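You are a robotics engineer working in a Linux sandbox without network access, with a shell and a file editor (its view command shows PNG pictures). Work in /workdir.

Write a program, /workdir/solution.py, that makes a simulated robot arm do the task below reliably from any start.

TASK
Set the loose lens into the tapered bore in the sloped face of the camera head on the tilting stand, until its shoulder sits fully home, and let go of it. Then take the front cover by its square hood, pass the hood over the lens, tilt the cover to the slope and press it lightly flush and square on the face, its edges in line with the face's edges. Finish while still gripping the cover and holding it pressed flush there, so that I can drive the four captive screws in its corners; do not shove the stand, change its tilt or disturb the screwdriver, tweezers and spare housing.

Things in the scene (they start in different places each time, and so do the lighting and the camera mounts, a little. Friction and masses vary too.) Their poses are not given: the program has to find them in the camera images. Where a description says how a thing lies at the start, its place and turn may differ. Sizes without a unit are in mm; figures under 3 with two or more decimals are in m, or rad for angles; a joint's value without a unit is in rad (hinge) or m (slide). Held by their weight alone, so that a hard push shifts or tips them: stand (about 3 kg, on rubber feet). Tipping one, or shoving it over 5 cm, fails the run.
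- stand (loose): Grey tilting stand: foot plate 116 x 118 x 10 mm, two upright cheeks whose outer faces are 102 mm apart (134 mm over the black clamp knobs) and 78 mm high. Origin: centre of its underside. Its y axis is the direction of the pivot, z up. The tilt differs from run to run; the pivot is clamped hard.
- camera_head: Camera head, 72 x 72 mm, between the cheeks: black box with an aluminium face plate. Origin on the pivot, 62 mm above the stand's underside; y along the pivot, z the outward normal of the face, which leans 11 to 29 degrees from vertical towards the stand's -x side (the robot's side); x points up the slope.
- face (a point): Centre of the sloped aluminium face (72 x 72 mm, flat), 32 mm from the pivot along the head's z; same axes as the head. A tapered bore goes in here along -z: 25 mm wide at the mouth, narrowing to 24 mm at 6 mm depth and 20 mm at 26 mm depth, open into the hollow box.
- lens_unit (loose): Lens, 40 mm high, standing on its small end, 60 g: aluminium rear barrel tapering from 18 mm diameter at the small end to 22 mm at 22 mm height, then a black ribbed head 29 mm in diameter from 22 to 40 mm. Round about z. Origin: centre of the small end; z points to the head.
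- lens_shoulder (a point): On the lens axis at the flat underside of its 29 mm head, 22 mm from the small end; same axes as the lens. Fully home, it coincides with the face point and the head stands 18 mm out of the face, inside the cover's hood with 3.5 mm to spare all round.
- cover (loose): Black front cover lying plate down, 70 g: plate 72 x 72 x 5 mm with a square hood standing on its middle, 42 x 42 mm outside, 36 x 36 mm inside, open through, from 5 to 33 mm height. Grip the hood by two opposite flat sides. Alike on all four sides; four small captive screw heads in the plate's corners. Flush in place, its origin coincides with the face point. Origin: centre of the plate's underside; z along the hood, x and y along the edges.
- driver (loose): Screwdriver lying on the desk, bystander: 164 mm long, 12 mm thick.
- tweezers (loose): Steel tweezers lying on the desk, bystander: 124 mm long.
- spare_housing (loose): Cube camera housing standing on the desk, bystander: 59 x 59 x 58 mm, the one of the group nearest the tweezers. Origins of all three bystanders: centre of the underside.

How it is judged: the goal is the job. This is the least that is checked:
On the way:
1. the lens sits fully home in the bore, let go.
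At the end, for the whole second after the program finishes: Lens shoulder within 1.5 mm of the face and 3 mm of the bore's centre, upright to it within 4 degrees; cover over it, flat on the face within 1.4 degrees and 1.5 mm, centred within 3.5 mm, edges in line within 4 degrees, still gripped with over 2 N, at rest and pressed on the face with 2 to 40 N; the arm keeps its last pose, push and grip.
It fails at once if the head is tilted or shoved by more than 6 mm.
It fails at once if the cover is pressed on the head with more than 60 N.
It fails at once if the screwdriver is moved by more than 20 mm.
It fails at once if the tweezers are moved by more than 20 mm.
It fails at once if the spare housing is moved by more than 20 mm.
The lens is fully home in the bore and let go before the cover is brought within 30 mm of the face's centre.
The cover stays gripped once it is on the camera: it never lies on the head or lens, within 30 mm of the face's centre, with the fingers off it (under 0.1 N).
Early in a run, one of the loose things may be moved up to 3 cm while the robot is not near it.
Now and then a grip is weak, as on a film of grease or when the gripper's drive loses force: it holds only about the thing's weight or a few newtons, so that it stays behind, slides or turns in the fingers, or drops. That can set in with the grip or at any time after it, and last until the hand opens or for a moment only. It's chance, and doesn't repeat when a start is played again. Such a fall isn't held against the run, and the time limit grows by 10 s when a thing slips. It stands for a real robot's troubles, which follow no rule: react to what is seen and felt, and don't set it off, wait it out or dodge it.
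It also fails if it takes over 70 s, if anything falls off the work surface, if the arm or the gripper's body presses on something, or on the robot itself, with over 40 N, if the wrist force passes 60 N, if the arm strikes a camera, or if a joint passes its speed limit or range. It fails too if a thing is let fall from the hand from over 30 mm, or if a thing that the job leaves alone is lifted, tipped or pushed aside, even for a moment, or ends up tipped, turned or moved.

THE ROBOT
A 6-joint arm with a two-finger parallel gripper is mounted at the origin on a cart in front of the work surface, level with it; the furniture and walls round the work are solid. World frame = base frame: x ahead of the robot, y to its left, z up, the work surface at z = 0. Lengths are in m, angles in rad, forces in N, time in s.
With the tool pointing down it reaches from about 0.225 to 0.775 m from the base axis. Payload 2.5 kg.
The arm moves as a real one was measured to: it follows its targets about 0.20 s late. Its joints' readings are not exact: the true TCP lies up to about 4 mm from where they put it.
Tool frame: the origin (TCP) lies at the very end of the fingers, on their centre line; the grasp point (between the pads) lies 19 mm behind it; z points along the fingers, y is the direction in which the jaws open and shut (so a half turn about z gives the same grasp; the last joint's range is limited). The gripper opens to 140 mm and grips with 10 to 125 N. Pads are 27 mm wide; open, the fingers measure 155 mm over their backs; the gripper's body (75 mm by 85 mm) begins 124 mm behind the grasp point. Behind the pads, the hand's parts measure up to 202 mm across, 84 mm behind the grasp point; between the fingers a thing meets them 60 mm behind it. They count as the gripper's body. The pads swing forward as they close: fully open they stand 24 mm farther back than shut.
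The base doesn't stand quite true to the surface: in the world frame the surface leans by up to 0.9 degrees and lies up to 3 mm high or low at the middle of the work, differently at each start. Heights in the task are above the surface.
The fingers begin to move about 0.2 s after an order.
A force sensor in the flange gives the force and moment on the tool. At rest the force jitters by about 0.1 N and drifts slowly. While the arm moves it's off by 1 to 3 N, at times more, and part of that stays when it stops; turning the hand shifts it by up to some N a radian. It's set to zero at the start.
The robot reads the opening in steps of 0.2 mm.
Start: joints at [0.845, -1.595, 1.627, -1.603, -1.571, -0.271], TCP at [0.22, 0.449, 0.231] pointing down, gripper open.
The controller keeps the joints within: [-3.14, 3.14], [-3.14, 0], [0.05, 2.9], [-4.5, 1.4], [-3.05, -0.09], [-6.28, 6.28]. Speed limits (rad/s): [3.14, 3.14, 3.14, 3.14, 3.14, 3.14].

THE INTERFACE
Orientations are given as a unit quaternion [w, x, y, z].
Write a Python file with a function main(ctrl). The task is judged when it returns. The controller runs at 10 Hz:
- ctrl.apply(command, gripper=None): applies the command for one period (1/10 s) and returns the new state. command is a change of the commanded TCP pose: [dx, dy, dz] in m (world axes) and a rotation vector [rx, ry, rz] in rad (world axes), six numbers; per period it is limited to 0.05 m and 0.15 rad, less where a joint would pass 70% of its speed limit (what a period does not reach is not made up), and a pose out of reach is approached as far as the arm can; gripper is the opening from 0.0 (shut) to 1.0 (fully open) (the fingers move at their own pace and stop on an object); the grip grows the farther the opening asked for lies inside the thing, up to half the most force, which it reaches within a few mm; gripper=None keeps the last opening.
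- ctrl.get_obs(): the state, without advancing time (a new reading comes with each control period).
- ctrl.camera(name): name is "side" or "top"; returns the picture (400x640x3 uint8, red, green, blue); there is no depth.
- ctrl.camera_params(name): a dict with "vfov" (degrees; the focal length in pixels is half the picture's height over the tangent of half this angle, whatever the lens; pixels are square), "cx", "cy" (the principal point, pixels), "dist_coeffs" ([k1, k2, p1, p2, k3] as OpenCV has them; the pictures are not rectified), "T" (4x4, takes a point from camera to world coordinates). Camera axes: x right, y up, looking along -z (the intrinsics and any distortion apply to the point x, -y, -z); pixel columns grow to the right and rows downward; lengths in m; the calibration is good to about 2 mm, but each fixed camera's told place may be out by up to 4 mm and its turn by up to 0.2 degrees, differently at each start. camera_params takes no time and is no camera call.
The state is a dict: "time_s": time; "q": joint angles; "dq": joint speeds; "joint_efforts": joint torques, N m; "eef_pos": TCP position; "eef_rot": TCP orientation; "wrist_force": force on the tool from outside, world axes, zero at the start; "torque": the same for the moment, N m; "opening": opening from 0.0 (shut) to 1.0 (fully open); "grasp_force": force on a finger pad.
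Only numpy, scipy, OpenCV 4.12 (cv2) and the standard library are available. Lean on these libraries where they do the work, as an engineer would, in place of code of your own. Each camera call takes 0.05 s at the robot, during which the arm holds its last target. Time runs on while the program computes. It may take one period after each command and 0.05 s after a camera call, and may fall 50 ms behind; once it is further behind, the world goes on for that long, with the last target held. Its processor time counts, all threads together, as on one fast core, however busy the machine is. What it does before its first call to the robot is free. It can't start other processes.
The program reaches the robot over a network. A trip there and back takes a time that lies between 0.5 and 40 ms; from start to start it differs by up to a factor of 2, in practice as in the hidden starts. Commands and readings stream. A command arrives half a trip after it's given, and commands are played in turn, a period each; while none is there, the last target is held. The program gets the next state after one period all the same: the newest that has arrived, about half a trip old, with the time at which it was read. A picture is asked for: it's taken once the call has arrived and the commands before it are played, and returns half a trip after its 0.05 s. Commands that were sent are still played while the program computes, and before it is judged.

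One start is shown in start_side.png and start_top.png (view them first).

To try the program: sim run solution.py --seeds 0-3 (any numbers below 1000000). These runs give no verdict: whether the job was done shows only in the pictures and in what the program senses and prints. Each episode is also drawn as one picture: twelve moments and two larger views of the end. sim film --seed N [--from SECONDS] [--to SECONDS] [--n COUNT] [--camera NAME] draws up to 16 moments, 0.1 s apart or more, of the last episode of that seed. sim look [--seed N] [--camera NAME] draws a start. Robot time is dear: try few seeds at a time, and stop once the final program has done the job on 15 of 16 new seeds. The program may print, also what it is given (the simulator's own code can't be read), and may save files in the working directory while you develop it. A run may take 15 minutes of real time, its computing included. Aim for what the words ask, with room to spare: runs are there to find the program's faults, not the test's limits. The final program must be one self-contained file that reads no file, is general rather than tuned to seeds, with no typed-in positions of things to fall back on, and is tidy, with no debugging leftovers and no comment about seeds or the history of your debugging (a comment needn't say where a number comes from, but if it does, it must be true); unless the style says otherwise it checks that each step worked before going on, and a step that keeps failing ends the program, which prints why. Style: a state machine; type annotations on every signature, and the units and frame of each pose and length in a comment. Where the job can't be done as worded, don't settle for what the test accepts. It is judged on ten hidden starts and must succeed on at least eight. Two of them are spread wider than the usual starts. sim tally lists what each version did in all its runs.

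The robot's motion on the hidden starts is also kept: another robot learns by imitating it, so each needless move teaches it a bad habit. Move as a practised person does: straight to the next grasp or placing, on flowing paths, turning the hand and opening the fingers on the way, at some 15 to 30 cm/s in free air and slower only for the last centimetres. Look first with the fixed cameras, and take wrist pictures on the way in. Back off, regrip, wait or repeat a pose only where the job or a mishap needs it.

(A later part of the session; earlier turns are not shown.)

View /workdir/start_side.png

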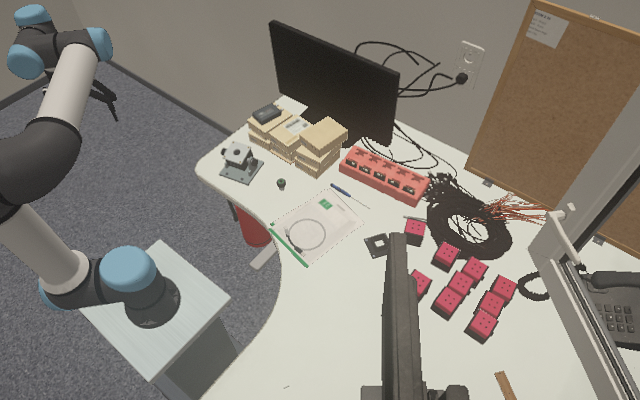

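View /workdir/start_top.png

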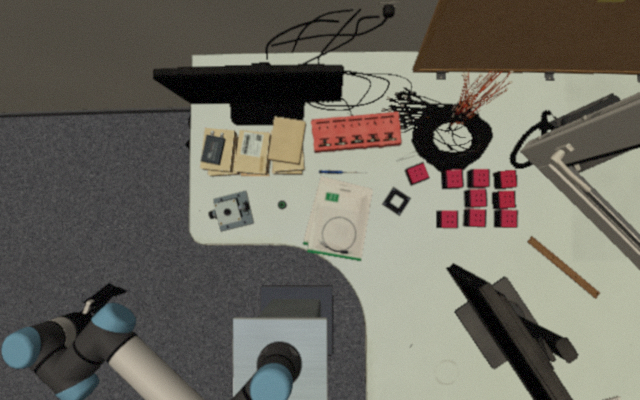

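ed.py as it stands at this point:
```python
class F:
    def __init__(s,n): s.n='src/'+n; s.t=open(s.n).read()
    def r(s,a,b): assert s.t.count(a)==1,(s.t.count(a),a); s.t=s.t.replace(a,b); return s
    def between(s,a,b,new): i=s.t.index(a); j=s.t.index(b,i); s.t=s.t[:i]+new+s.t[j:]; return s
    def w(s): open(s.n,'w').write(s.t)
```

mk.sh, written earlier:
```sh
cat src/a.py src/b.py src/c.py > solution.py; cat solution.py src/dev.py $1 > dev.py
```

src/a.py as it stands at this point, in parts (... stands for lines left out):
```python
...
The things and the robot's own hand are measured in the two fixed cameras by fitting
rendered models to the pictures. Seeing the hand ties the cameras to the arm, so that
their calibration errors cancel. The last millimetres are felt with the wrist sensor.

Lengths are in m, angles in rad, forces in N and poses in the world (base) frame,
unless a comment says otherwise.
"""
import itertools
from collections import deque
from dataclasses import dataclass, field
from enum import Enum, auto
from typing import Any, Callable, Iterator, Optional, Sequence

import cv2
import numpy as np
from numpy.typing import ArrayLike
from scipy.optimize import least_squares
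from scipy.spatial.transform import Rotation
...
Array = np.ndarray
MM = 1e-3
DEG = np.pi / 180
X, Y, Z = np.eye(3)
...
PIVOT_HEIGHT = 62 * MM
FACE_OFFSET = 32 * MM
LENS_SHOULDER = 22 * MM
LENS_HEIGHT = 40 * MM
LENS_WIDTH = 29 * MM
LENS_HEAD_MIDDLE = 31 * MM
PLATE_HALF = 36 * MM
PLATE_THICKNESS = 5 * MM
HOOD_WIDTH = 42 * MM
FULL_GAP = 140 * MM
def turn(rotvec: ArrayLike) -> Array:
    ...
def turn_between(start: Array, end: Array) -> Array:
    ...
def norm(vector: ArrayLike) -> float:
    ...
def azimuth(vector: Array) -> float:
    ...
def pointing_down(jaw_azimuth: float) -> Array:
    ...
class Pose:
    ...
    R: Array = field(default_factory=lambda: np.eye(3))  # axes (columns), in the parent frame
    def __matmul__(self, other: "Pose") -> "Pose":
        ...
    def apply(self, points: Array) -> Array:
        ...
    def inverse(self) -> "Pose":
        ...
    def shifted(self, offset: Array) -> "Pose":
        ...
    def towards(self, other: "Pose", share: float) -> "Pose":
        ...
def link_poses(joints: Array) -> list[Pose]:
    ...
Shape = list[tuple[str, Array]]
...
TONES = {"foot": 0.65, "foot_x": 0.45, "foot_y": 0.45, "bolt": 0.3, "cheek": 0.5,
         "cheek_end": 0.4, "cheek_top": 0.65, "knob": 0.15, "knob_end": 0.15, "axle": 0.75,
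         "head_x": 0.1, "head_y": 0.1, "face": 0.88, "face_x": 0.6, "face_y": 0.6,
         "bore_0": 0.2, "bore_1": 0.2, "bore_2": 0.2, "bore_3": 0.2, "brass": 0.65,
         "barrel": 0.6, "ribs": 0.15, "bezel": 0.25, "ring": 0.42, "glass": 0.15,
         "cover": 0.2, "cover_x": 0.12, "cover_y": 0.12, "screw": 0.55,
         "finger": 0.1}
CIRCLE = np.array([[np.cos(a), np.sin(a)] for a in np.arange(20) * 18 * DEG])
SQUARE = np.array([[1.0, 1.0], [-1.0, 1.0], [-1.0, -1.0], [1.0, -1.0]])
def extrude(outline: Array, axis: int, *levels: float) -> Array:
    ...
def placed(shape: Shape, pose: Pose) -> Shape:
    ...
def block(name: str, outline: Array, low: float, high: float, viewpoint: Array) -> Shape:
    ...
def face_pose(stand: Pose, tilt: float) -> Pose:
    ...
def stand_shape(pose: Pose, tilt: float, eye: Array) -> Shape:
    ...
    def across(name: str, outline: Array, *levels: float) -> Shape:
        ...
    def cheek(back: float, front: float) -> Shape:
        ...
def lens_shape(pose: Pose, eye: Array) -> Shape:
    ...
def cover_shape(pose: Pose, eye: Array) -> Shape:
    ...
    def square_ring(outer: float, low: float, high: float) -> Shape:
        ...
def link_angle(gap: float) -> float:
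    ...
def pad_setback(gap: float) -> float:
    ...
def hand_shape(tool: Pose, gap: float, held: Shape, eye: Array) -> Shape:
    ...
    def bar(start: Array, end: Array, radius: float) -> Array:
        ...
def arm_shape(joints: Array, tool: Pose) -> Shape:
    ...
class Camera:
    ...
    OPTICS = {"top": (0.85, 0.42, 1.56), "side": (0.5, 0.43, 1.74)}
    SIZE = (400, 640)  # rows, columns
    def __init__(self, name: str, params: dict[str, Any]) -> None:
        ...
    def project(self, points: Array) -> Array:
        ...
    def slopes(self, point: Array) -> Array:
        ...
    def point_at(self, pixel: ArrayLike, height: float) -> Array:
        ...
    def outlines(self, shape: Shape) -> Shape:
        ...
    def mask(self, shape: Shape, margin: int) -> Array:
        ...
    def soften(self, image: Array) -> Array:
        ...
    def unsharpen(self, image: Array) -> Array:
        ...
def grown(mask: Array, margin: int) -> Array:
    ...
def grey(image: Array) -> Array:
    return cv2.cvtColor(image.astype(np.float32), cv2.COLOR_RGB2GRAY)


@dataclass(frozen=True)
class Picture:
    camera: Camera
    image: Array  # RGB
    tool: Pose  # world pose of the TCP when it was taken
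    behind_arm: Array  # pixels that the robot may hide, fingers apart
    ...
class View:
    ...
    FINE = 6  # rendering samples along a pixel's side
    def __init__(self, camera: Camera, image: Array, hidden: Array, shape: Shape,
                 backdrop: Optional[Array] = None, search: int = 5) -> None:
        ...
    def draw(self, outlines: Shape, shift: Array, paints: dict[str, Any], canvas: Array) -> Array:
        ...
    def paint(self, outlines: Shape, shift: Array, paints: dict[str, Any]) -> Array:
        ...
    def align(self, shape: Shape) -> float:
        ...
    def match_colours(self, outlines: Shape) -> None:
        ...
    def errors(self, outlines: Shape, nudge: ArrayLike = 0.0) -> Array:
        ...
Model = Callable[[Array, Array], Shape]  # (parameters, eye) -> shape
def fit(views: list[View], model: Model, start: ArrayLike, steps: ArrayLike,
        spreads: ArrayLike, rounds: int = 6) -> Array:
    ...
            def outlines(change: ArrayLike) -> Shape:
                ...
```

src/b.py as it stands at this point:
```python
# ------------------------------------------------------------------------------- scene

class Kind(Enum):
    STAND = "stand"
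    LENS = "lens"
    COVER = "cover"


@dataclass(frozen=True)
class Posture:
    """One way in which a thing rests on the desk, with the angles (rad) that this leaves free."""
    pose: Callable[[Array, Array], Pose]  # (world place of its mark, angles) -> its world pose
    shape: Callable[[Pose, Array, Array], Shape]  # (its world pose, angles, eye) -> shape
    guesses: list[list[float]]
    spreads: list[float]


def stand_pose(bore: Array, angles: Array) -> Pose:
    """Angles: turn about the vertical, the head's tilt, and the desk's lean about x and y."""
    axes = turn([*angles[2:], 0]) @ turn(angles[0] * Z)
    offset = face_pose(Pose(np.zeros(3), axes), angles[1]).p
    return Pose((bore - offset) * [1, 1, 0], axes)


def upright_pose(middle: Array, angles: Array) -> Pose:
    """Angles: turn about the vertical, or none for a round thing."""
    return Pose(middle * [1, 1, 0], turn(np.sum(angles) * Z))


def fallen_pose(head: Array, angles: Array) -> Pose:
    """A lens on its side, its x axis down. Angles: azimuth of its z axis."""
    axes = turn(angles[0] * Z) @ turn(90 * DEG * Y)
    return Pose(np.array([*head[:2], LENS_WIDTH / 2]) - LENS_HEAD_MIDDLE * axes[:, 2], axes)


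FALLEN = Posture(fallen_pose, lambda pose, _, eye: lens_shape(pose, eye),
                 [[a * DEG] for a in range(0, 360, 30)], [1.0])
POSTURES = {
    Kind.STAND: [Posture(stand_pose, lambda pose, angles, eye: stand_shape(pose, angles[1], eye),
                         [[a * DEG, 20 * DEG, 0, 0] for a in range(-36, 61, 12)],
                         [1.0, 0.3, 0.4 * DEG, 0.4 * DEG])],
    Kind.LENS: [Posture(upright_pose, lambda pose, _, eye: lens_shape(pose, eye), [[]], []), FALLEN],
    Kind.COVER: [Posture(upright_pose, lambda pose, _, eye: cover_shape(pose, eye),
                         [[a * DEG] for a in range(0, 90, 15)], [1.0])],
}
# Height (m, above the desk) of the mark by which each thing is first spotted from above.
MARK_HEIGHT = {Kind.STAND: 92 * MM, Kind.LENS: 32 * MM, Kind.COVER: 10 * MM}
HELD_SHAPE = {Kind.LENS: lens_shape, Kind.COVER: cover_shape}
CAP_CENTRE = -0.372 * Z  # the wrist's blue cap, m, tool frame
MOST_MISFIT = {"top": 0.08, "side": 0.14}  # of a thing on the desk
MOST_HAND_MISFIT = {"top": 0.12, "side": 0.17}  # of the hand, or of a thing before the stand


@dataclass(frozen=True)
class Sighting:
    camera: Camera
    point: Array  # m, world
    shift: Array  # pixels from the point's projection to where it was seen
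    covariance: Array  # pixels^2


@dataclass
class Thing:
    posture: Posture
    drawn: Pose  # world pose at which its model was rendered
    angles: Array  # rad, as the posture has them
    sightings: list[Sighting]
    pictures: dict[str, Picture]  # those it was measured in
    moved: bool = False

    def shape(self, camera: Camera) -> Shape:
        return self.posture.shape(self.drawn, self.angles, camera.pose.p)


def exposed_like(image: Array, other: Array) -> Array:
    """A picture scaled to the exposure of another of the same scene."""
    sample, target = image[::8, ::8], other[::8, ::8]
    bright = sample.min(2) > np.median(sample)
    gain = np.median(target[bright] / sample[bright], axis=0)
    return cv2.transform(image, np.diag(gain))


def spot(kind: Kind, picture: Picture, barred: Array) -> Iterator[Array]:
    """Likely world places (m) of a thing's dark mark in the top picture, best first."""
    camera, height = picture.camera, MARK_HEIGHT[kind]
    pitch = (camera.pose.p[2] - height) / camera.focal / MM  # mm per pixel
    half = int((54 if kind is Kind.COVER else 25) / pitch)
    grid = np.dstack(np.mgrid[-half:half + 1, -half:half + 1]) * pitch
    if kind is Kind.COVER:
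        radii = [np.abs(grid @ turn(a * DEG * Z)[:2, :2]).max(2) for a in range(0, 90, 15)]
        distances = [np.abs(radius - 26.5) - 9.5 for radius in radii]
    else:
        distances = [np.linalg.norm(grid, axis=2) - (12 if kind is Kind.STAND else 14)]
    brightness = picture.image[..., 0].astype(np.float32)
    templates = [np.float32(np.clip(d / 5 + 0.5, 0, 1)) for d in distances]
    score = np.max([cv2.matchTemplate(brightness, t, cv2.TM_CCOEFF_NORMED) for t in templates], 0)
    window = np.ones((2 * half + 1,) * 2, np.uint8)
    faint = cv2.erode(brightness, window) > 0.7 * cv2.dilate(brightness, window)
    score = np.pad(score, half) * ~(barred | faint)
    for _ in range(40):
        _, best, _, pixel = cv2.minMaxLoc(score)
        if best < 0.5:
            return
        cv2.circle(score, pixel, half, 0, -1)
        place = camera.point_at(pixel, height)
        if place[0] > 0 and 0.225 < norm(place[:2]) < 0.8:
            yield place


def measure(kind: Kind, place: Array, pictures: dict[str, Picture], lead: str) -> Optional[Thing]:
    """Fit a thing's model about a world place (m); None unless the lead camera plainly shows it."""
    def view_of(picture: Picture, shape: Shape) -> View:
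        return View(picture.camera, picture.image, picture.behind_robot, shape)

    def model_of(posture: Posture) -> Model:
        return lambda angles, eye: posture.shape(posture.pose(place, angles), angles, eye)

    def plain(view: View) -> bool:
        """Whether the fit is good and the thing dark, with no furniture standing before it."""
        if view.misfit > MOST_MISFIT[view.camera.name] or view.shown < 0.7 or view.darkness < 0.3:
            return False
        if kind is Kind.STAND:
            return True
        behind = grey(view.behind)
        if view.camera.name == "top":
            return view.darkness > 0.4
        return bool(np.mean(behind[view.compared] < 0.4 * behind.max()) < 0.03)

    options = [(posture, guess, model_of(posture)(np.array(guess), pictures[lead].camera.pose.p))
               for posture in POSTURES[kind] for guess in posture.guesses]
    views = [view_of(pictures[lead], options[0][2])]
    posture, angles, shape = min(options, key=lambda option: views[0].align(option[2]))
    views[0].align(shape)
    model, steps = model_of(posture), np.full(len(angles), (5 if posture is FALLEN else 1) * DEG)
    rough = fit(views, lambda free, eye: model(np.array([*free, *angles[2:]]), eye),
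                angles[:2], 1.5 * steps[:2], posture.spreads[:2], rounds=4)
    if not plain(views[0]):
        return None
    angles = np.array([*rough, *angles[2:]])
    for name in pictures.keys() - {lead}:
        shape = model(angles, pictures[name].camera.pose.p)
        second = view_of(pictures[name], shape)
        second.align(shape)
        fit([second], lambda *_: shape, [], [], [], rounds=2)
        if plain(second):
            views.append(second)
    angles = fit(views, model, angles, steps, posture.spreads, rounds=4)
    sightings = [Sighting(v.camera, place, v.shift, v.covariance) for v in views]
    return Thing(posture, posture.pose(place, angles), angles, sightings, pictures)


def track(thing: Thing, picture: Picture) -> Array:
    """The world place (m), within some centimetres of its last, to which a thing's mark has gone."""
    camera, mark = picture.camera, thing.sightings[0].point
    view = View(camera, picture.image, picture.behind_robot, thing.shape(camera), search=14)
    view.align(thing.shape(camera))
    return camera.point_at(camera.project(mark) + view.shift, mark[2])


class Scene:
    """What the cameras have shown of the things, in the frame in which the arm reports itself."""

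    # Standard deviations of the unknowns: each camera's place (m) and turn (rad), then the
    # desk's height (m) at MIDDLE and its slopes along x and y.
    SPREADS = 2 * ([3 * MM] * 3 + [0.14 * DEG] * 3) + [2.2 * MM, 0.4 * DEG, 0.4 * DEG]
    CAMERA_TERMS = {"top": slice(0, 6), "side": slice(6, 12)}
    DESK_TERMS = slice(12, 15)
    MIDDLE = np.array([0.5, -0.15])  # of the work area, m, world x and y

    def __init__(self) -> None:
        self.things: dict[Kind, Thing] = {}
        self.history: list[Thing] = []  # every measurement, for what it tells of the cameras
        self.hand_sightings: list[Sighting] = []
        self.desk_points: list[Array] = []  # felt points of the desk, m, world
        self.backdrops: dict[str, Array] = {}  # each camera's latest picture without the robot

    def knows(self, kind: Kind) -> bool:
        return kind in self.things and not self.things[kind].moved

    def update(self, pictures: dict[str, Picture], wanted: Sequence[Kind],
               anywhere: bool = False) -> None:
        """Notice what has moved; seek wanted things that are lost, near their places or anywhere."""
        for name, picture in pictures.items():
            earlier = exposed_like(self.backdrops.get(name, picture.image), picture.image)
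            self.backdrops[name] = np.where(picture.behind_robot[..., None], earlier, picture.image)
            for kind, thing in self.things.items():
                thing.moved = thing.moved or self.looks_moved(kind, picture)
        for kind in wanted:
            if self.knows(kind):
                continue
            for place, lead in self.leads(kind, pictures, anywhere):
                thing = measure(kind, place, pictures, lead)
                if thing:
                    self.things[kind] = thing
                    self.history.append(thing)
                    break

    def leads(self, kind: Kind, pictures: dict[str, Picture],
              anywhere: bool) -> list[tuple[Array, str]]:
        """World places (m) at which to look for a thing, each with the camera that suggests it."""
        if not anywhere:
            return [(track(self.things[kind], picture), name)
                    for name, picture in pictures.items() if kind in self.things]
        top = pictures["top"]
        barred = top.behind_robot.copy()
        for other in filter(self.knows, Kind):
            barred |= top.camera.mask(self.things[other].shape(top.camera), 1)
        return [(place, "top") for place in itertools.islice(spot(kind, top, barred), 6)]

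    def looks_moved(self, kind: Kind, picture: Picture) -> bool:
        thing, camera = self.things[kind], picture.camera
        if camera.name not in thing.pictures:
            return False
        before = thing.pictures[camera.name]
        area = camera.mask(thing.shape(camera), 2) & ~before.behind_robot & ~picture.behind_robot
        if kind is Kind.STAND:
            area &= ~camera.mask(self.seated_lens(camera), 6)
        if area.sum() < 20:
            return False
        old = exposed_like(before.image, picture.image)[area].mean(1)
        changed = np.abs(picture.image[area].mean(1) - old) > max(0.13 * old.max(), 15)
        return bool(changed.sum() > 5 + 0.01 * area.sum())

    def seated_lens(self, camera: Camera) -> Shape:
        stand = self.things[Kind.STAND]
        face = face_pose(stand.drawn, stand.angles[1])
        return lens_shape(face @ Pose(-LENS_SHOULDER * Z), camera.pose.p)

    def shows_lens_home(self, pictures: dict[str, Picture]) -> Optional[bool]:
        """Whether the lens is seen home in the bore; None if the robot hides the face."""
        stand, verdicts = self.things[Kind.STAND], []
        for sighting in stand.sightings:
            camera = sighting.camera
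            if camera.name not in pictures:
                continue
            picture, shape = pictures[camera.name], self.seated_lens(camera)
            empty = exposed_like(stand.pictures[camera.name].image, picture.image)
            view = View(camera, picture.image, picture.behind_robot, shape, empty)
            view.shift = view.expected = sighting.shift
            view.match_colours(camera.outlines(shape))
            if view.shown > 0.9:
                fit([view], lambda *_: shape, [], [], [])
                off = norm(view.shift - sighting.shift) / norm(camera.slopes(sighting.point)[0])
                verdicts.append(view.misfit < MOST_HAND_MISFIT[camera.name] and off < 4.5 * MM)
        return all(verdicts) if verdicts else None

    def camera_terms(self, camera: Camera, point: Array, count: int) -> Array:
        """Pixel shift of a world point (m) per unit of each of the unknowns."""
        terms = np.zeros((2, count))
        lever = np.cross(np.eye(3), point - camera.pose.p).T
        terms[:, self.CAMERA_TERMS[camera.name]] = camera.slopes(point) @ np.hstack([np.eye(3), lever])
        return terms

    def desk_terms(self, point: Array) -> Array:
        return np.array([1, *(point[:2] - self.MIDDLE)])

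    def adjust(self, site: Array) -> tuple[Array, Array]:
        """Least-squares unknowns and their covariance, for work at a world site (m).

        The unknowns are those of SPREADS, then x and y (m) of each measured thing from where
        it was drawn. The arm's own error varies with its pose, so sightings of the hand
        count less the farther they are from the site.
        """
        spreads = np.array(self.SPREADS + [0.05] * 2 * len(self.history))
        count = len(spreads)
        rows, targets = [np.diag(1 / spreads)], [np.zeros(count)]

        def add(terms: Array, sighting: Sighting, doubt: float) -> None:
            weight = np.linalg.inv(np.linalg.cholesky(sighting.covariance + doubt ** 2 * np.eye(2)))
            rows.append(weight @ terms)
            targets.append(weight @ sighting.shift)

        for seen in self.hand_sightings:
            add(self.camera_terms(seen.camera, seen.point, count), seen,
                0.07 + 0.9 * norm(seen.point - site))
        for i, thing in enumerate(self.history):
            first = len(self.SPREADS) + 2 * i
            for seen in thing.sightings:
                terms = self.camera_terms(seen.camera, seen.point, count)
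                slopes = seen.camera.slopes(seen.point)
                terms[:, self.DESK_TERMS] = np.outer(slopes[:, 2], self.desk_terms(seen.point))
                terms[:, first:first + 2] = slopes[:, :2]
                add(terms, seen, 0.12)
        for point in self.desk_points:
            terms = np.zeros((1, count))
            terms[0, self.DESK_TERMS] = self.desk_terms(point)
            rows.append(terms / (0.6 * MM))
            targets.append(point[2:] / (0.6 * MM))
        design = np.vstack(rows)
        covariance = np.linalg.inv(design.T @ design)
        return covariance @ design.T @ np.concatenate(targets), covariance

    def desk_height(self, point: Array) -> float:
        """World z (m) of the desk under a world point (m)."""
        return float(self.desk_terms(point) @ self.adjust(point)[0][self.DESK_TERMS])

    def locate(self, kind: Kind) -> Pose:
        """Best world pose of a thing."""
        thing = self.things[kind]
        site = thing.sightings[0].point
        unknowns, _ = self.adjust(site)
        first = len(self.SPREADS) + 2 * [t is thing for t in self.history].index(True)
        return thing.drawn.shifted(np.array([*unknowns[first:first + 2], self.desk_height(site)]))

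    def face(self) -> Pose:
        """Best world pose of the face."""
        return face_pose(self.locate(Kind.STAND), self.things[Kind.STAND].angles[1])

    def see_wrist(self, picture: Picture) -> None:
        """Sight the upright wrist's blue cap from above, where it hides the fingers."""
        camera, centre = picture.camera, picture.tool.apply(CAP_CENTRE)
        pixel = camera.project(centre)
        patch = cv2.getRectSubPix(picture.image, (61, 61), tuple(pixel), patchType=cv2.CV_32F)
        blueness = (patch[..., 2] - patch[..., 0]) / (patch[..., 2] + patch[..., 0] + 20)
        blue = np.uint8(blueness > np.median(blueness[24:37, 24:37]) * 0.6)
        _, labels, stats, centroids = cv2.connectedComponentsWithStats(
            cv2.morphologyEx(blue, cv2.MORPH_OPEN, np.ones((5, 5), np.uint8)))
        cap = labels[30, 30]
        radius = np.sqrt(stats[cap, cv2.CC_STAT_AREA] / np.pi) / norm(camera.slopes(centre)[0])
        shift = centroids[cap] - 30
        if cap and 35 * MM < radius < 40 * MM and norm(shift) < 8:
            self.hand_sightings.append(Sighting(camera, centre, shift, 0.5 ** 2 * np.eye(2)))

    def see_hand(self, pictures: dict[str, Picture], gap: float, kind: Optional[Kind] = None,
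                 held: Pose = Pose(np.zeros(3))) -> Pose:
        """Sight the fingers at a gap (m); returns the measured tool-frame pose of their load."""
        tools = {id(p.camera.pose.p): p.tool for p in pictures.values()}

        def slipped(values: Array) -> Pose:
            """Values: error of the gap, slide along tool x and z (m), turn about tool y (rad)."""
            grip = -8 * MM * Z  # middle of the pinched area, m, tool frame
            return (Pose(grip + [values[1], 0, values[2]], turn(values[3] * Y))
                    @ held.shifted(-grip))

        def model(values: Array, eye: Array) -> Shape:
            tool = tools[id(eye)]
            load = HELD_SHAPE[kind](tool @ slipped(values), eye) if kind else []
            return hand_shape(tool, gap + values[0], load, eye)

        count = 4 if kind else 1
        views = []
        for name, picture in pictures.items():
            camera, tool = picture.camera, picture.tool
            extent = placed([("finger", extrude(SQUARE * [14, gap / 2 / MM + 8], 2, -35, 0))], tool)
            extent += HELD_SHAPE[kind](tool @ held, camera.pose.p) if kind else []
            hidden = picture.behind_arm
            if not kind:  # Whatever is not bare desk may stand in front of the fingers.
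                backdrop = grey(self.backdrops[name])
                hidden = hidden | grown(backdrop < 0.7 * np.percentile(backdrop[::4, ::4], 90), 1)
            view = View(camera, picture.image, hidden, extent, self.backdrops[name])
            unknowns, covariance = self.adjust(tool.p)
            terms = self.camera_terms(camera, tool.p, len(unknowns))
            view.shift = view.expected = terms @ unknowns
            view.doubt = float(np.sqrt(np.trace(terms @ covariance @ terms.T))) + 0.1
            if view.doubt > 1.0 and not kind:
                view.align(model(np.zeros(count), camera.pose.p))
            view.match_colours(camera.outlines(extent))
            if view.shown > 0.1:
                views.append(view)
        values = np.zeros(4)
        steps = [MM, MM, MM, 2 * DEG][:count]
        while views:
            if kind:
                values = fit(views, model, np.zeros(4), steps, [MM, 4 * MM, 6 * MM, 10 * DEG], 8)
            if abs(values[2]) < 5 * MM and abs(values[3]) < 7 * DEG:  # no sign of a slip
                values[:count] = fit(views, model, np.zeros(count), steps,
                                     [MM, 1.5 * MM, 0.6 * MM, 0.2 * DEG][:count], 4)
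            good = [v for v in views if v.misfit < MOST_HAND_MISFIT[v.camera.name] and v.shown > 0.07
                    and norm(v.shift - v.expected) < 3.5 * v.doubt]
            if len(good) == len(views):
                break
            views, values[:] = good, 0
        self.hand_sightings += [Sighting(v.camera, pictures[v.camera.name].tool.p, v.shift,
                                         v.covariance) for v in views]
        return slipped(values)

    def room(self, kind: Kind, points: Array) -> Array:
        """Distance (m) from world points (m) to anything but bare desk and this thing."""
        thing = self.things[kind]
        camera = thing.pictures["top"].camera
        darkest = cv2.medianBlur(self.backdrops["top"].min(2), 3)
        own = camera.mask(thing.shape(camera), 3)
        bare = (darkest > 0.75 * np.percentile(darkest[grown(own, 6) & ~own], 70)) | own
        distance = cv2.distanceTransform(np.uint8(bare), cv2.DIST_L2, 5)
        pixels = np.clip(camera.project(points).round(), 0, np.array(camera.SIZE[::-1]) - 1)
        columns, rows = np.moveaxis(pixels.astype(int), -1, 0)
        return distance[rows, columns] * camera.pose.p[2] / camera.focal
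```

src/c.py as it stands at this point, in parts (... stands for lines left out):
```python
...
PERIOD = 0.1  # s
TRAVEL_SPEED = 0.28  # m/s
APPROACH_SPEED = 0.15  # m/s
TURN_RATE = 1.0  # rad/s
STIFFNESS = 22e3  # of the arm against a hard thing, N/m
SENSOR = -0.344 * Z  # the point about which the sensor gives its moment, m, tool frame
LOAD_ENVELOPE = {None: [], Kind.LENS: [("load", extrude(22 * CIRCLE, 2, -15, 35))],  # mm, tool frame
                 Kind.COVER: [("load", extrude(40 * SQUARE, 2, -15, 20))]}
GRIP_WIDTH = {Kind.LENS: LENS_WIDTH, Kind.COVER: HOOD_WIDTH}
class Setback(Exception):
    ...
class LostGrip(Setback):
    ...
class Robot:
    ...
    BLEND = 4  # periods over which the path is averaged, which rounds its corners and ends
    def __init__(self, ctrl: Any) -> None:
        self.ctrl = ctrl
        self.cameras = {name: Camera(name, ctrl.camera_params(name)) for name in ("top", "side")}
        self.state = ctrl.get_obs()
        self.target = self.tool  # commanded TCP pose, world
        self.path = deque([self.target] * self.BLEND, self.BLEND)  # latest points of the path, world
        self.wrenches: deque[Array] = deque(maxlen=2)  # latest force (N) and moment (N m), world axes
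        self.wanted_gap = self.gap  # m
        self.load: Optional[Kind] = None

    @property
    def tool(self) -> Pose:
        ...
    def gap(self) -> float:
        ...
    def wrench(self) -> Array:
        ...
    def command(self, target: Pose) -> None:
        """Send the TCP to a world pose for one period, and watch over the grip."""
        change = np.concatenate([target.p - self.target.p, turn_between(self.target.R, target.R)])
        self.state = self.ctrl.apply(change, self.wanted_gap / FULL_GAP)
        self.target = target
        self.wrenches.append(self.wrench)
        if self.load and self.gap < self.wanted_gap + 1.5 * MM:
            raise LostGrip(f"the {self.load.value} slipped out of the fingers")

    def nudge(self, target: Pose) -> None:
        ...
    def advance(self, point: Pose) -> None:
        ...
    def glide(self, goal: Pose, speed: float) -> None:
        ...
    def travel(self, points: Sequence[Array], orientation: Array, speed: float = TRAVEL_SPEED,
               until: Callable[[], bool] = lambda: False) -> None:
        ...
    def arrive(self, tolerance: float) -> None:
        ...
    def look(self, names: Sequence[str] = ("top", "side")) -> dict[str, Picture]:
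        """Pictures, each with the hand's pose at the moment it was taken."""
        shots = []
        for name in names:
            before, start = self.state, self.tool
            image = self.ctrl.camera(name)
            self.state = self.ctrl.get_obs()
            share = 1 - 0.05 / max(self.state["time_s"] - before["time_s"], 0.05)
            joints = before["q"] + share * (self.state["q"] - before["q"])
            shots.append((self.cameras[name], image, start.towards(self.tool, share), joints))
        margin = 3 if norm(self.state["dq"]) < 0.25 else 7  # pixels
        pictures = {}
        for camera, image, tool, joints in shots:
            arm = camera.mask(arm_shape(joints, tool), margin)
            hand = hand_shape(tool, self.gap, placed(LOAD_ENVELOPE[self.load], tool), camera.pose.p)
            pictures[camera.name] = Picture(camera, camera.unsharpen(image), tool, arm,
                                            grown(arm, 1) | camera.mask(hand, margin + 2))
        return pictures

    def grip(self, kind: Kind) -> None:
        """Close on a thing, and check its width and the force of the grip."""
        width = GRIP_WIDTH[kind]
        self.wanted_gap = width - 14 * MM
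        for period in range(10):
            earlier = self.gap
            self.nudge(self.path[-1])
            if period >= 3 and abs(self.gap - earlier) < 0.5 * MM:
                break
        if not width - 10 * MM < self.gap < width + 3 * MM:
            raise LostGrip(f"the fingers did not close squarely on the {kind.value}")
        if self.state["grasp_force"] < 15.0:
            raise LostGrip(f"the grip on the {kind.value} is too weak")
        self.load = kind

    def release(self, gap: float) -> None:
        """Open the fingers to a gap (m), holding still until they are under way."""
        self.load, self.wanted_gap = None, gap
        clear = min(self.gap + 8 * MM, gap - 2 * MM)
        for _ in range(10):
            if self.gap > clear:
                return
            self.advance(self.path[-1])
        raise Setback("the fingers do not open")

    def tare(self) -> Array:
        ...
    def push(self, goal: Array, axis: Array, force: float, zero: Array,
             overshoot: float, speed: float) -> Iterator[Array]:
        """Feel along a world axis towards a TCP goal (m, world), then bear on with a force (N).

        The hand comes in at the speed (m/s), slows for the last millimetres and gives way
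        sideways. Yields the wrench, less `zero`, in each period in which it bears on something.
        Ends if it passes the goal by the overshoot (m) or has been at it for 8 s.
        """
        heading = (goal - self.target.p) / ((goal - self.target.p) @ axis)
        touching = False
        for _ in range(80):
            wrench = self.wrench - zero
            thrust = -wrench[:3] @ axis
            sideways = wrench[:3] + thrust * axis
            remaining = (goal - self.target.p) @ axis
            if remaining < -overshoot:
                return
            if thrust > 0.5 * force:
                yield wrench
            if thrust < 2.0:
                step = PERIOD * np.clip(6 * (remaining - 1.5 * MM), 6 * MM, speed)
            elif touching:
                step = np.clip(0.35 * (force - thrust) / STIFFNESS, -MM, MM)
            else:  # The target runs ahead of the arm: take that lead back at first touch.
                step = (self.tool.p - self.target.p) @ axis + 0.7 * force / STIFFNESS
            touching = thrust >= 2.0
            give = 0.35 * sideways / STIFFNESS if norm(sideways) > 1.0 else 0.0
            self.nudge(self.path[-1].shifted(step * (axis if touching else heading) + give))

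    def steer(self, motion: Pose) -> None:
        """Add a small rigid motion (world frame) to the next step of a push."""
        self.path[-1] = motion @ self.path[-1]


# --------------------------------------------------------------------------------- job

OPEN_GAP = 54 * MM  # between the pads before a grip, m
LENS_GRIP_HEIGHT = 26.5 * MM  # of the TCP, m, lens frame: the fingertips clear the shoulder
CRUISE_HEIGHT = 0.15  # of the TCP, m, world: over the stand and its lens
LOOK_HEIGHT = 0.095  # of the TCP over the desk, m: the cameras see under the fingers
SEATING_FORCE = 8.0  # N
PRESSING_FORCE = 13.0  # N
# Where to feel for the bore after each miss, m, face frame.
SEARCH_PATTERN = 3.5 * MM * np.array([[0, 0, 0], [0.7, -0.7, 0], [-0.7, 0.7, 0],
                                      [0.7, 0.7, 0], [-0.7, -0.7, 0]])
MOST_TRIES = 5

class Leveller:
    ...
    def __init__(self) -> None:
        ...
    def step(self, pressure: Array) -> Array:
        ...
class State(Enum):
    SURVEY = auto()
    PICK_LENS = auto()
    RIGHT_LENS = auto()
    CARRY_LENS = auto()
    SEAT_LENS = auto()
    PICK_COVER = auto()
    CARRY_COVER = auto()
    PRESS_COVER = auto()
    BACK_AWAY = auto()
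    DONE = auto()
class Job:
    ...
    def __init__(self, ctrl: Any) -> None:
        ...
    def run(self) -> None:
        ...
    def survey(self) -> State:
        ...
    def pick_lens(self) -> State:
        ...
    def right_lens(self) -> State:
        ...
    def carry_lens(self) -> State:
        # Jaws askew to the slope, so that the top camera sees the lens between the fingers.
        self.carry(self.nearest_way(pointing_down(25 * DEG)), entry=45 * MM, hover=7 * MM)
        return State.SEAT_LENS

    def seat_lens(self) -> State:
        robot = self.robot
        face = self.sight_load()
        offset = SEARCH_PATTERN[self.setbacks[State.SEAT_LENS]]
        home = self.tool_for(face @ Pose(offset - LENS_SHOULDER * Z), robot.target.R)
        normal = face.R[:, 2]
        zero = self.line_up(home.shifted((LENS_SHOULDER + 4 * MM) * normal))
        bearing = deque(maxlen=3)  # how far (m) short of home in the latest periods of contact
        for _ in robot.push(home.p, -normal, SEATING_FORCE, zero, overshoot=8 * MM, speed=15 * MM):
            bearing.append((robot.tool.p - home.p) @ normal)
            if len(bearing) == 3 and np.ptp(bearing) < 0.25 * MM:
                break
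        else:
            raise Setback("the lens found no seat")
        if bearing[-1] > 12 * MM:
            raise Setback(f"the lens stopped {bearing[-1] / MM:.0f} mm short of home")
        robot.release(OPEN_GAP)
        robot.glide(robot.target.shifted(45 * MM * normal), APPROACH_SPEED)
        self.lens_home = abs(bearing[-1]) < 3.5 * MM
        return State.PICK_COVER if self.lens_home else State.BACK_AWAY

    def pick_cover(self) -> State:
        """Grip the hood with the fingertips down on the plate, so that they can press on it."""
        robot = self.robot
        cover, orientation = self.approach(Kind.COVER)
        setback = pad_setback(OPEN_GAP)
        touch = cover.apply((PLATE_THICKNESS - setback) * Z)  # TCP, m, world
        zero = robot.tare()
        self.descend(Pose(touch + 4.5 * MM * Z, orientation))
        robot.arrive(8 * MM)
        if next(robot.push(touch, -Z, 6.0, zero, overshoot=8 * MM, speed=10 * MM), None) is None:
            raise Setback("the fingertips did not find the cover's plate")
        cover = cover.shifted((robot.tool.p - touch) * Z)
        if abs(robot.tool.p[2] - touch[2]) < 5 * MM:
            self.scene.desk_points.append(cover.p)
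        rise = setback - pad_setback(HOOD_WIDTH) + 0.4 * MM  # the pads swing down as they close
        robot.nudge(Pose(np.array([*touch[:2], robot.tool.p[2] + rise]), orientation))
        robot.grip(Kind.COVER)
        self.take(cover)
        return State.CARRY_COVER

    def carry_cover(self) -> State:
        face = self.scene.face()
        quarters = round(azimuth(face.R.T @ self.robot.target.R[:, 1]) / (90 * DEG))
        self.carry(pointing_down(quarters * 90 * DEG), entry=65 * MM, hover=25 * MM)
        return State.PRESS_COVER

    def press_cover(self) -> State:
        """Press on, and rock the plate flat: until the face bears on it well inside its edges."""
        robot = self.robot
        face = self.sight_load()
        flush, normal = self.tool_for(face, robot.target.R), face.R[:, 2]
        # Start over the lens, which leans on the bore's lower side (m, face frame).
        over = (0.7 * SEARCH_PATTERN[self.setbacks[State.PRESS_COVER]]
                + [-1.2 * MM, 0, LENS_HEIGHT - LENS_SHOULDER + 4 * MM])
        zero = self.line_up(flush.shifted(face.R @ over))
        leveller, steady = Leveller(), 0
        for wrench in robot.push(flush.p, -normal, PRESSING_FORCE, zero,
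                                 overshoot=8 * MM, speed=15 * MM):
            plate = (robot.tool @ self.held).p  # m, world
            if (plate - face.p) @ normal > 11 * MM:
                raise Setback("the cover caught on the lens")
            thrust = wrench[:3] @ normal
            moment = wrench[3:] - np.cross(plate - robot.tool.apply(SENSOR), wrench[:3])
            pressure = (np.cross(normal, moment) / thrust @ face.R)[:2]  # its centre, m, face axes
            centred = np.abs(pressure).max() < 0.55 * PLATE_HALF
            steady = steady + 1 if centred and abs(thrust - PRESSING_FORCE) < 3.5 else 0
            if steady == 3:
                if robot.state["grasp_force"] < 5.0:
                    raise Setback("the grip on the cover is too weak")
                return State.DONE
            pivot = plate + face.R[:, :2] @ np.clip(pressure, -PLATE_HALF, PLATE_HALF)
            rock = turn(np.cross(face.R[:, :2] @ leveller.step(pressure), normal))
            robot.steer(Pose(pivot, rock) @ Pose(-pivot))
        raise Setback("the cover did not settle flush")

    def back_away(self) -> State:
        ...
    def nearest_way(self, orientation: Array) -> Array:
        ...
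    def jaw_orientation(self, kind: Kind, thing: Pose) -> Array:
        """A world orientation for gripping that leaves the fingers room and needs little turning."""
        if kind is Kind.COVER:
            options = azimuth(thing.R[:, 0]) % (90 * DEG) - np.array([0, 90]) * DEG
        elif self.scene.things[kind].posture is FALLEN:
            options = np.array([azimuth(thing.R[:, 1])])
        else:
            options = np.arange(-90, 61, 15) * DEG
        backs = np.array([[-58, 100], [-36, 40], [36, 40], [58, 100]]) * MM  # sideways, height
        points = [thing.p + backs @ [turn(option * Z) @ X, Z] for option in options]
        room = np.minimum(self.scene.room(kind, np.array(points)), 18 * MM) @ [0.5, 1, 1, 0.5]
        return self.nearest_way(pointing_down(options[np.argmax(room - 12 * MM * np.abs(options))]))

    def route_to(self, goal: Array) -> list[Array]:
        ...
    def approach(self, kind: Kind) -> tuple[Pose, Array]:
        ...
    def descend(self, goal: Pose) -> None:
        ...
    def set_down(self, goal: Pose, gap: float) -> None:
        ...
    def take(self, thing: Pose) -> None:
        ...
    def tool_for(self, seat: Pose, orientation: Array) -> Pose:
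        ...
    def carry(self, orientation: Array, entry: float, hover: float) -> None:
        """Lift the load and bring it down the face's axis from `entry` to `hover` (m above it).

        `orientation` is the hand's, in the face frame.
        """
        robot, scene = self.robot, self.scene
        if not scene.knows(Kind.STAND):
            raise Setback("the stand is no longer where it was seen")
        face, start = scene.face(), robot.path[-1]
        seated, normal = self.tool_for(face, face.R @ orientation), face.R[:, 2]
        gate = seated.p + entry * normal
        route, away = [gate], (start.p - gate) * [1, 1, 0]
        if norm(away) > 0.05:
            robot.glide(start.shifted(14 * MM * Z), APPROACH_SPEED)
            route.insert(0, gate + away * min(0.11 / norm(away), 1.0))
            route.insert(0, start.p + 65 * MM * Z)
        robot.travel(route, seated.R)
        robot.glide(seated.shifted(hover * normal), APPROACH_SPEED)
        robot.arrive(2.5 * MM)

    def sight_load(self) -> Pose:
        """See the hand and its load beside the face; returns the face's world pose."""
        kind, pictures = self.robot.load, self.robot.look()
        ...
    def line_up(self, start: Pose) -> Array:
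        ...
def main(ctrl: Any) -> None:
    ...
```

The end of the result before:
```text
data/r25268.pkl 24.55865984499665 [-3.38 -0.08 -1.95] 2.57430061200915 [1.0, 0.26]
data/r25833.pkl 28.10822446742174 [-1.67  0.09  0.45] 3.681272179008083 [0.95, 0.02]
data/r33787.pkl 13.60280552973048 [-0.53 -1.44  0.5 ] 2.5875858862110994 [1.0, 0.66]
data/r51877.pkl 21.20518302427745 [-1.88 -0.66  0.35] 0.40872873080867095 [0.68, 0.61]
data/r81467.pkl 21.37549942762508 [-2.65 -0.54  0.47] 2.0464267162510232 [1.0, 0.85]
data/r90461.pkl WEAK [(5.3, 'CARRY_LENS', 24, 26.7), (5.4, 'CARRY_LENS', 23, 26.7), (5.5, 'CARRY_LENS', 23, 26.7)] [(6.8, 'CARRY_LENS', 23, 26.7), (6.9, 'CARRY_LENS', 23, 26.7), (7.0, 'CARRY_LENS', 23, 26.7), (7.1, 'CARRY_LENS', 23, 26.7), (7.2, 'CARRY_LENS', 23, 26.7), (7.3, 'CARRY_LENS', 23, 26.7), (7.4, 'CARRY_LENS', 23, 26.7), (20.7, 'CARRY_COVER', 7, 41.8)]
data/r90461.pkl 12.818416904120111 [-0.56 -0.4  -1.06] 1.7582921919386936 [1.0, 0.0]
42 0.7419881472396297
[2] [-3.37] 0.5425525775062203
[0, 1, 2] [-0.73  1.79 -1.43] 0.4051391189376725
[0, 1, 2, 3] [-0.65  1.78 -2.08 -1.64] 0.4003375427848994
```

```bash
cd /workdir; python3 - <<'E'
from ed import F
a=F('a.py')
a.r("import itertools\n","import copy\nimport itertools\n")
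a.r("    behind_arm: Array","    joints: Array  # rad, at that moment\n    behind_arm: Array")
a.w()
b=F('b.py')
b.r("CAP_CENTRE = -0.372 * Z  # the wrist's blue cap, m, tool frame","CAP_CENTRE = np.array([CAPX]) * MM  # of the wrist's blue cap, m from the TCP, link 5 axes")
b.r("        camera, centre = picture.camera, picture.tool.apply(CAP_CENTRE)\n","        camera = picture.camera\n        centre = picture.tool.p + link_poses(picture.joints)[4].R @ CAP_CENTRE  # m, world\n")
b.r("0.5 ** 2 * np.eye(2)","0.45 ** 2 * np.eye(2)")
b.r('''        return thing.drawn.shifted(np.array([*unknowns[first:first + 2], self.desk_height(site)]))
''','''        place = thing.drawn.p + [*unknowns[first:first + 2], self.desk_height(site)]
        if kind is Kind.STAND:
            return Pose(place, thing.drawn.R)
        return Pose(place, turn([*self.things[Kind.STAND].angles[2:], 0]) @ thing.drawn.R)
''')
b.r('''            extent = placed([("finger", extrude(SQUARE * [14, gap / 2 / MM + 8], 2, -35, 0))], tool)
''','''            fingers = extrude(SQUARE * [14, gap / 2 / MM + 8], 2, -35 if kind else -80, 0)  # mm, tool
            extent = placed([("finger", fingers)], tool)
''')
b.between("        values = np.zeros(4)\n","        self.hand_sightings += ",'''
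        def trusted(view: View) -> bool:
            return (view.misfit < MOST_HAND_MISFIT[view.camera.name] and view.shown > 0.07
                    and norm(view.shift - view.expected) < 3.5 * view.doubt)

        values, steps = np.zeros(4), [MM, MM, MM, 2 * DEG]
        loose = [copy.copy(view) for view in views]
        if views:
            values[:count] = fit(views, model, np.zeros(count), steps[:count],
                                 [MM, 2 * MM, 0.5 * MM, 0.15 * DEG][:count])
        if views and kind:  # Believe in a slip only if that explains the pictures clearly better.
            slip = fit(loose, model, np.zeros(4), steps, [MM, 4 * MM, 8 * MM, 10 * DEG],
                       rounds=8 if all(map(trusted, views)) else 20)
            if norm([v.misfit for v in loose]) < 0.91 * norm([v.misfit for v in views]):
                values, views = slip, loose
        views = list(filter(trusted, views))
''')
b.r("        return slipped(values)\n","        return slipped(values) if views else held\n")
import numpy as np,sys
exec(open('src/a.py').read())
L=link_poses(np.array([0.845,-1.595,1.627,-1.603,-1.571,-0.271])); rad=L[3].R[:,2]; v=(-.73*rad+1.79*np.cross(Z,rad)+370.6*Z)@L[4].R
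b.r("CAPX",", ".join('%.1f'%x for x in v)); print(v)
b.w()
c=F('c.py')
c.r("tool, arm,\n","tool, joints, arm,\n")
c.between('        """Close on a thing, and check','    def release','''        """Close on a thing, check its width, and take hold anew if the grip feels weak."""
        width = GRIP_WIDTH[kind]
        for _ in range(3):
            self.wanted_gap = width - 14 * MM
            for period in range(10):
                earlier = self.gap
                self.nudge(self.path[-1])
                if period >= 3 and abs(self.gap - earlier) < 0.5 * MM:
                    break
            if not width - 10 * MM < self.gap < width + 3 * MM:
                raise LostGrip(f"the fingers did not close squarely on the {kind.value}")
            if self.state["grasp_force"] > FIRM_GRIP:
                self.load, self.faltered = kind, False
                return
            print(f"{self.state['time_s']:.1f} s: weak grip on the {kind.value}, gripping again")
            self.release(width + 10 * MM)
        raise LostGrip(f"the grip on the {kind.value} stays weak")

''')
c.r("SENSOR = ","FIRM_GRIP = 40.0  # N on a pad\nSENSOR = ")
c.r('''        self.load: Optional[Kind] = None
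''','''        self.load: Optional[Kind] = None
        self.faltered = False  # whether the grip on the load has been weak at any time
''')
c.r("        if self.load and self.gap <","        self.faltered |= self.state[\"grasp_force\"] < FIRM_GRIP\n        if self.load and self.gap <")
c.between("        touching = False\n","    def steer",'''        touching, drag, soft = False, 0.0, 0  # drag: N that yield; soft: periods without a firm stop
        for _ in range(100):
            wrench = self.wrench - zero
            thrust = -wrench[:3] @ axis
            sideways = wrench[:3] + thrust * axis
            remaining = (goal - self.target.p) @ axis
            if remaining < -overshoot:
                return
            soft = soft + 1 if touching else 0
            if thrust > 0.55 * force:
                soft = 0
                yield wrench
            if soft > 4:  # The load is sliding, in the fingers or along a wall: press on.
                touching, drag = False, max(drag, thrust)
            if touching:
                step = axis * np.clip(0.4 * (force - thrust) / STIFFNESS, -MM, MM)
            elif thrust > drag + 2.0:  # The target runs ahead of the arm: take that lead back.
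                touching = True
                step = axis * ((self.tool.p - self.target.p) @ axis + 0.9 * force / STIFFNESS)
            else:
                step = heading * PERIOD * np.clip(6 * (remaining - 1.5 * MM), 6 * MM, speed)
            give = 0.35 * sideways / STIFFNESS if norm(sideways) > 1.0 else 0.0
            self.nudge(self.path[-1].shifted(step + give))

''')
c.r("at it for 8 s","at it for 10 s")
c.r("26.5 * MM  # of the TCP","26 * MM  # of the TCP")
c.r("SEATING_FORCE = 8.0","SEATING_FORCE = 10.0")
c.r("touch + 4.5 * MM * Z","touch + 7 * MM * Z").r("zero, overshoot=8 * MM, speed=10 * MM)","zero, overshoot=8 * MM, speed=12 * MM)")
c.r("entry=45 * MM, hover=7 * MM","entry=45 * MM, hover=11 * MM").r("entry=65 * MM, hover=25 * MM","entry=65 * MM, hover=30 * MM")
c.r('''                                 overshoot=8 * MM, speed=15 * MM):''','''                                 overshoot=8 * MM + self.held.p[2], speed=15 * MM):''')
c.r("SEATING_FORCE, zero, overshoot=8 * MM, speed=15 * MM):","SEATING_FORCE, zero,\n                            overshoot=5 * MM + self.held.p[2] - LENS_SHOULDER, speed=15 * MM):")
c.between("        route, away = [gate]","        robot.arrive(2.5",'''        route, away = [gate], (start.p - gate) * [1, 1, 0]
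        distance = norm(away)
        if distance > 0.05:  # Carry low, rising in time to come in level over the stand.
            robot.glide(start.shifted(14 * MM * Z), APPROACH_SPEED)
            lifted = start.p + 65 * MM * Z
            route = [lifted, lifted - away * max(1 - 0.3 / distance, 0.0),
                     gate + away * min(0.11 / distance, 1.0), gate]
        robot.travel(route, seated.R)
        if robot.faltered:  # The load may hang lower than it was gripped.
            hover += 14 * MM
        robot.glide(seated.shifted(hover * normal), APPROACH_SPEED)
''')
c.r('''        return self.nearest_way(pointing_down(options[np.argmax(room - 12 * MM * np.abs(options))]))''','''        merit = room - 12 * MM * np.abs(options - BEST_JAW_AZIMUTH)
        return self.nearest_way(pointing_down(options[np.argmax(merit)]))''')
c.r("SEATING_FORCE = 10","BEST_JAW_AZIMUTH = -20 * DEG  # world: the side camera sees between the fingers\nSEATING_FORCE = 10")
c.w()
E
sed -i 's/tool,m,m/tool,o["q"],m,m/' t4.py an.py
sed -i 's/^        job.run()/        if "BEFORE" in globals(): BEFORE(job,int(name))\n        job.run()/' src/dev.py
cat > src/tip.py <<'E'
def BEFORE(job,n):
    R=job.robot; job.survey(); L,o=job.approach(Kind.LENS); R.wanted_gap=0.; d=turn(((n%3-1)*.9+(1.57 if L.p[1]<-.2 else -1.2))*Z)@X
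    R.glide(Pose(L.p-.04*d+.07*Z,o),.15);R.glide(Pose(L.p-.04*d+.034*Z,o),.15);R.arrive(.004);R.glide(Pose(L.p+.034*Z-.005*d,o),.04);R.arrive(.003); job.back_away()
E
sh mk.sh src/tip.py; sim run dev.py --seeds 8-9; sh mk.sh; sim run dev.py --seeds 5,7,10,11
```

```text
[  -1.71451864    0.65451871 -370.6003492 ]
seed 8: ran (31.57 s, 1.27 s of it while the program computed)
  peaks (forces smoothed over 0.04 s; joint_speed as a share of its limit): {'wrist_N': 25.31, 'joint_speed': 0.28}
  printed:
    rec 62965
    2.3  MOVED Kind.LENS top
    8.2  home False
    13.8  held [-0.67  0.    0.03] 0.02 ['top', 'mis0.072', 'shown0.63', 'side', 'mis0.036', 'shown0.54']
    16.6  push SEAT_LENS n 4 off [ 0.28 -0.01  1.02] F [-2.98  0.43 10.88] cop [20.  2.] [20. -7.] rot [-0.01 -0.06  0.01] tilt 25.17
    21.9  push PICK_COVER n 1 off [ 0.05 -0.1   2.6 ] F [1.67 1.47 5.13] cop [ 29. -45.] rot [-0.01 -0.01  0.01] tilt 25.17
    25.9  held [-2.61  0.   -0.2 ] 0.2 ['top', 'mis0.064', 'shown0.55', 'side', 'mis0.086', 'shown0.57']
    30.2  push PRESS_COVER n 21 off [ 0.16 -0.03  2.07] F [ 0.65  0.08 10.58] cop [42. 17.] [-4.  9.] rot [ 0.39 -0.96  0.02] tilt 25.17
    The lens is home and the cover is held pressed flush.
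seed 9: ran (29.33 s, 1.24 s of it while the program computed)
  peaks (forces smoothed over 0.04 s; joint_speed as a share of its limit): {'wrist_N': 3.57, 'joint_speed': 0.43}
  printed:
    rec 85070
    3.2  MOVED Kind.LENS top
    9.5  home False
    9.5 s, SURVEY: the lens is not to be seen lying free on the desk
    12.2  home False
    16.8 s, PICK_LENS: the fingers did not close squarely on the lens
    20.7  home False
    Traceback (most recent call last):
      File "/workdir/dev.py", line 1513, in main
        job.run()
        ~~~~~~~^^
      File "/workdir/dev.py", line 1142, in run
        state = getattr(self, state.name.lower())()
      File "/workdir/dev.py", line 1489, in g
        r=f(*a,**k)
      File "/workdir/dev.py", line 1200, in right_lens
        self.set_down(laid, LENS_WIDTH + 8 * MM)
        ~~~~~~~~~~~~~^^^^^^^^^^^^^^^^^^^^^^^^^^^
      File "/workdir/dev.py", line 1394, in set_down
        if next(robot.push(goal.p, -Z, 5.0, robot.tare(), 8 * MM, 10 * MM), None) is None:
                ~~~~~~~~~~^^^^^^^^^^^^^^^^^^^^^^^^^^^^^^^^^^^^^^^^^^^^^^^^
    TypeError: main.<locals>.push() takes 4 positional arguments but 6 were given
seed 8 drawn, picture: /workdir/pics/film_27_8.png
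seed 9 drawn, picture: /workdir/pics/film_27_9.png
2 run
seed 5: ran (24.72 s, 1.08 s of it while the program computed)
  peaks (forces smoothed over 0.04 s; joint_speed as a share of its limit): {'wrist_N': 17.32, 'joint_speed': 0.23}
  printed:
    rec 90461
    2.6  MOVED Kind.LENS top
    7.6  held [-0.3   0.    0.03] 0.07 ['top', 'mis0.060', 'shown0.45', 'side', 'mis0.058', 'shown0.39']
    11.0  push SEAT_LENS n 3 off [ 0.86  0.02 -2.82] F [ 0.41 -0.3  10.58] cop [-4.  8.] [-14.  10.] rot [ 0.   -0.14 -0.  ] tilt 12.78
    16.4  push PICK_COVER n 1 off [ 0.05 -0.05  0.55] F [0.36 0.92 3.41] cop [ 23. -10.] rot [-0.01 -0.01 -0.  ] tilt 12.78
    20.2  held [-5.41  0.   -0.38] -0.03 ['top', 'mis0.070', 'shown0.44', 'side', 'mis0.068', 'shown0.57']
    23.4  push PRESS_COVER n 11 off [0.42 0.19 2.45] F [-1.96  0.62 15.43] cop [-35.  20.] [-16.   5.] rot [0.46 0.47 0.01] tilt 12.78
    The lens is home and the cover is held pressed flush.
seed 7: ran (23.22 s, 1.07 s of it while the program computed)
  peaks (forces smoothed over 0.04 s; joint_speed as a share of its limit): {'wrist_N': 14.94, 'joint_speed': 0.28}
  printed:
    rec 58820
    3.8  MOVED Kind.COVER top
    9.8  held [-4.12  0.    0.07] 0.08 ['top', 'mis0.065', 'shown0.43', 'side', 'mis0.070', 'shown0.41']
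    12.5  push SEAT_LENS n 3 off [0.21 0.01 1.01] F [-4.1  -0.49 12.64] cop [-3. 10.] [-2.  7.] rot [-0.01 -0.05  0.01] tilt 16.7
    16.4  push PICK_COVER n 1 off [ 0.02 -0.03  1.82] F [ 0.18 -0.03  4.68] cop [50. 11.] rot [-0. -0.  0.] tilt 16.7
    18.9  held [-0.86  0.    0.9 ] 0.29 ['top', 'mis0.067', 'shown0.44', 'side', 'mis0.064', 'shown0.58']
    21.9  push PRESS_COVER n 6 off [ 0.35 -0.01  1.13] F [-1.85  0.13 10.75] cop [27. 19.] [10. -0.] rot [ 0.11 -0.24  0.  ] tilt 16.7
    The lens is home and the cover is held pressed flush.
seed 10: ran (23.13 s, 1.04 s of it while the program computed)
  peaks (forces smoothed over 0.04 s; joint_speed as a share of its limit): {'wrist_N': 25.79, 'joint_speed': 0.23}
  printed:
    rec 69617
    4.9  MOVED Kind.COVER top
    6.9  held [0.3  0.   0.01] 0.04 ['top', 'mis0.061', 'shown0.52', 'side', 'mis0.044', 'shown0.33']
    9.8  push SEAT_LENS n 3 off [ 0.33  0.1  -0.02] F [-5.81 -0.81 15.87] cop [ 8. -9.] [13. -6.] rot [ 0.01 -0.06  0.01] tilt 19.14
    14.6  push PICK_COVER n 1 off [ 0.15 -0.26  3.96] F [ 2.87  2.99 15.02] cop [-15.   0.] rot [-0.04 -0.03  0.01] tilt 19.14
    18.3  held [-3.35  0.   -0.01] 0.08 ['top', 'mis0.068', 'shown0.51', 'side', 'mis0.059', 'shown0.56']
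    21.8  push PRESS_COVER n 13 off [0.63 0.19 1.73] F [-1.47  0.24 14.47] cop [-33.   8.] [-5.  5.] rot [0.18 0.11 0.  ] tilt 19.14
    The lens is home and the cover is held pressed flush.
seed 11: ran (25.95 s, 1.11 s of it while the program computed)
  peaks (forces smoothed over 0.04 s; joint_speed as a share of its limit): {'wrist_N': 17.94, 'joint_speed': 0.27}
  printed:
    rec 38928
    2.0  MOVED Kind.LENS top
    6.7  held [0.32 0.   1.02] 0.08 ['top', 'mis0.056', 'shown0.57', 'side', 'mis0.042', 'shown0.44']
    9.3  push SEAT_LENS n 3 off [0.24 0.03 1.26] F [-3.71 -2.23 13.88] cop [-10.  11.] [-14.  10.] rot [ 0.01 -0.06  0.01] tilt 14.34
    15.3  push PICK_COVER n 1 off [ 0.14 -0.33  0.93] F [0.84 2.16 7.64] cop [ 25. -52.] rot [-0.05 -0.02  0.01] tilt 14.34
    19.7  held [-0.7   0.    0.83] -0.09 ['top', 'mis0.040', 'shown0.40', 'side', 'mis0.050', 'shown0.57']
    24.6  push PRESS_COVER n 25 off [0.4  0.1  0.54] F [-1.23 -0.07 13.91] cop [-28.  11.] [1. 0.] rot [0.83 0.32 0.  ] tilt 14.34
    The lens is home and the cover is held pressed flush.
seed 5 drawn, picture: /workdir/pics/film_31_5.png
seed 7 drawn, picture: /workdir/pics/film_31_7.png
seed 10 drawn, picture: /workdir/pics/film_31_10.png
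seed 11 drawn, picture: /workdir/pics/film_31_11.png
4 run
```

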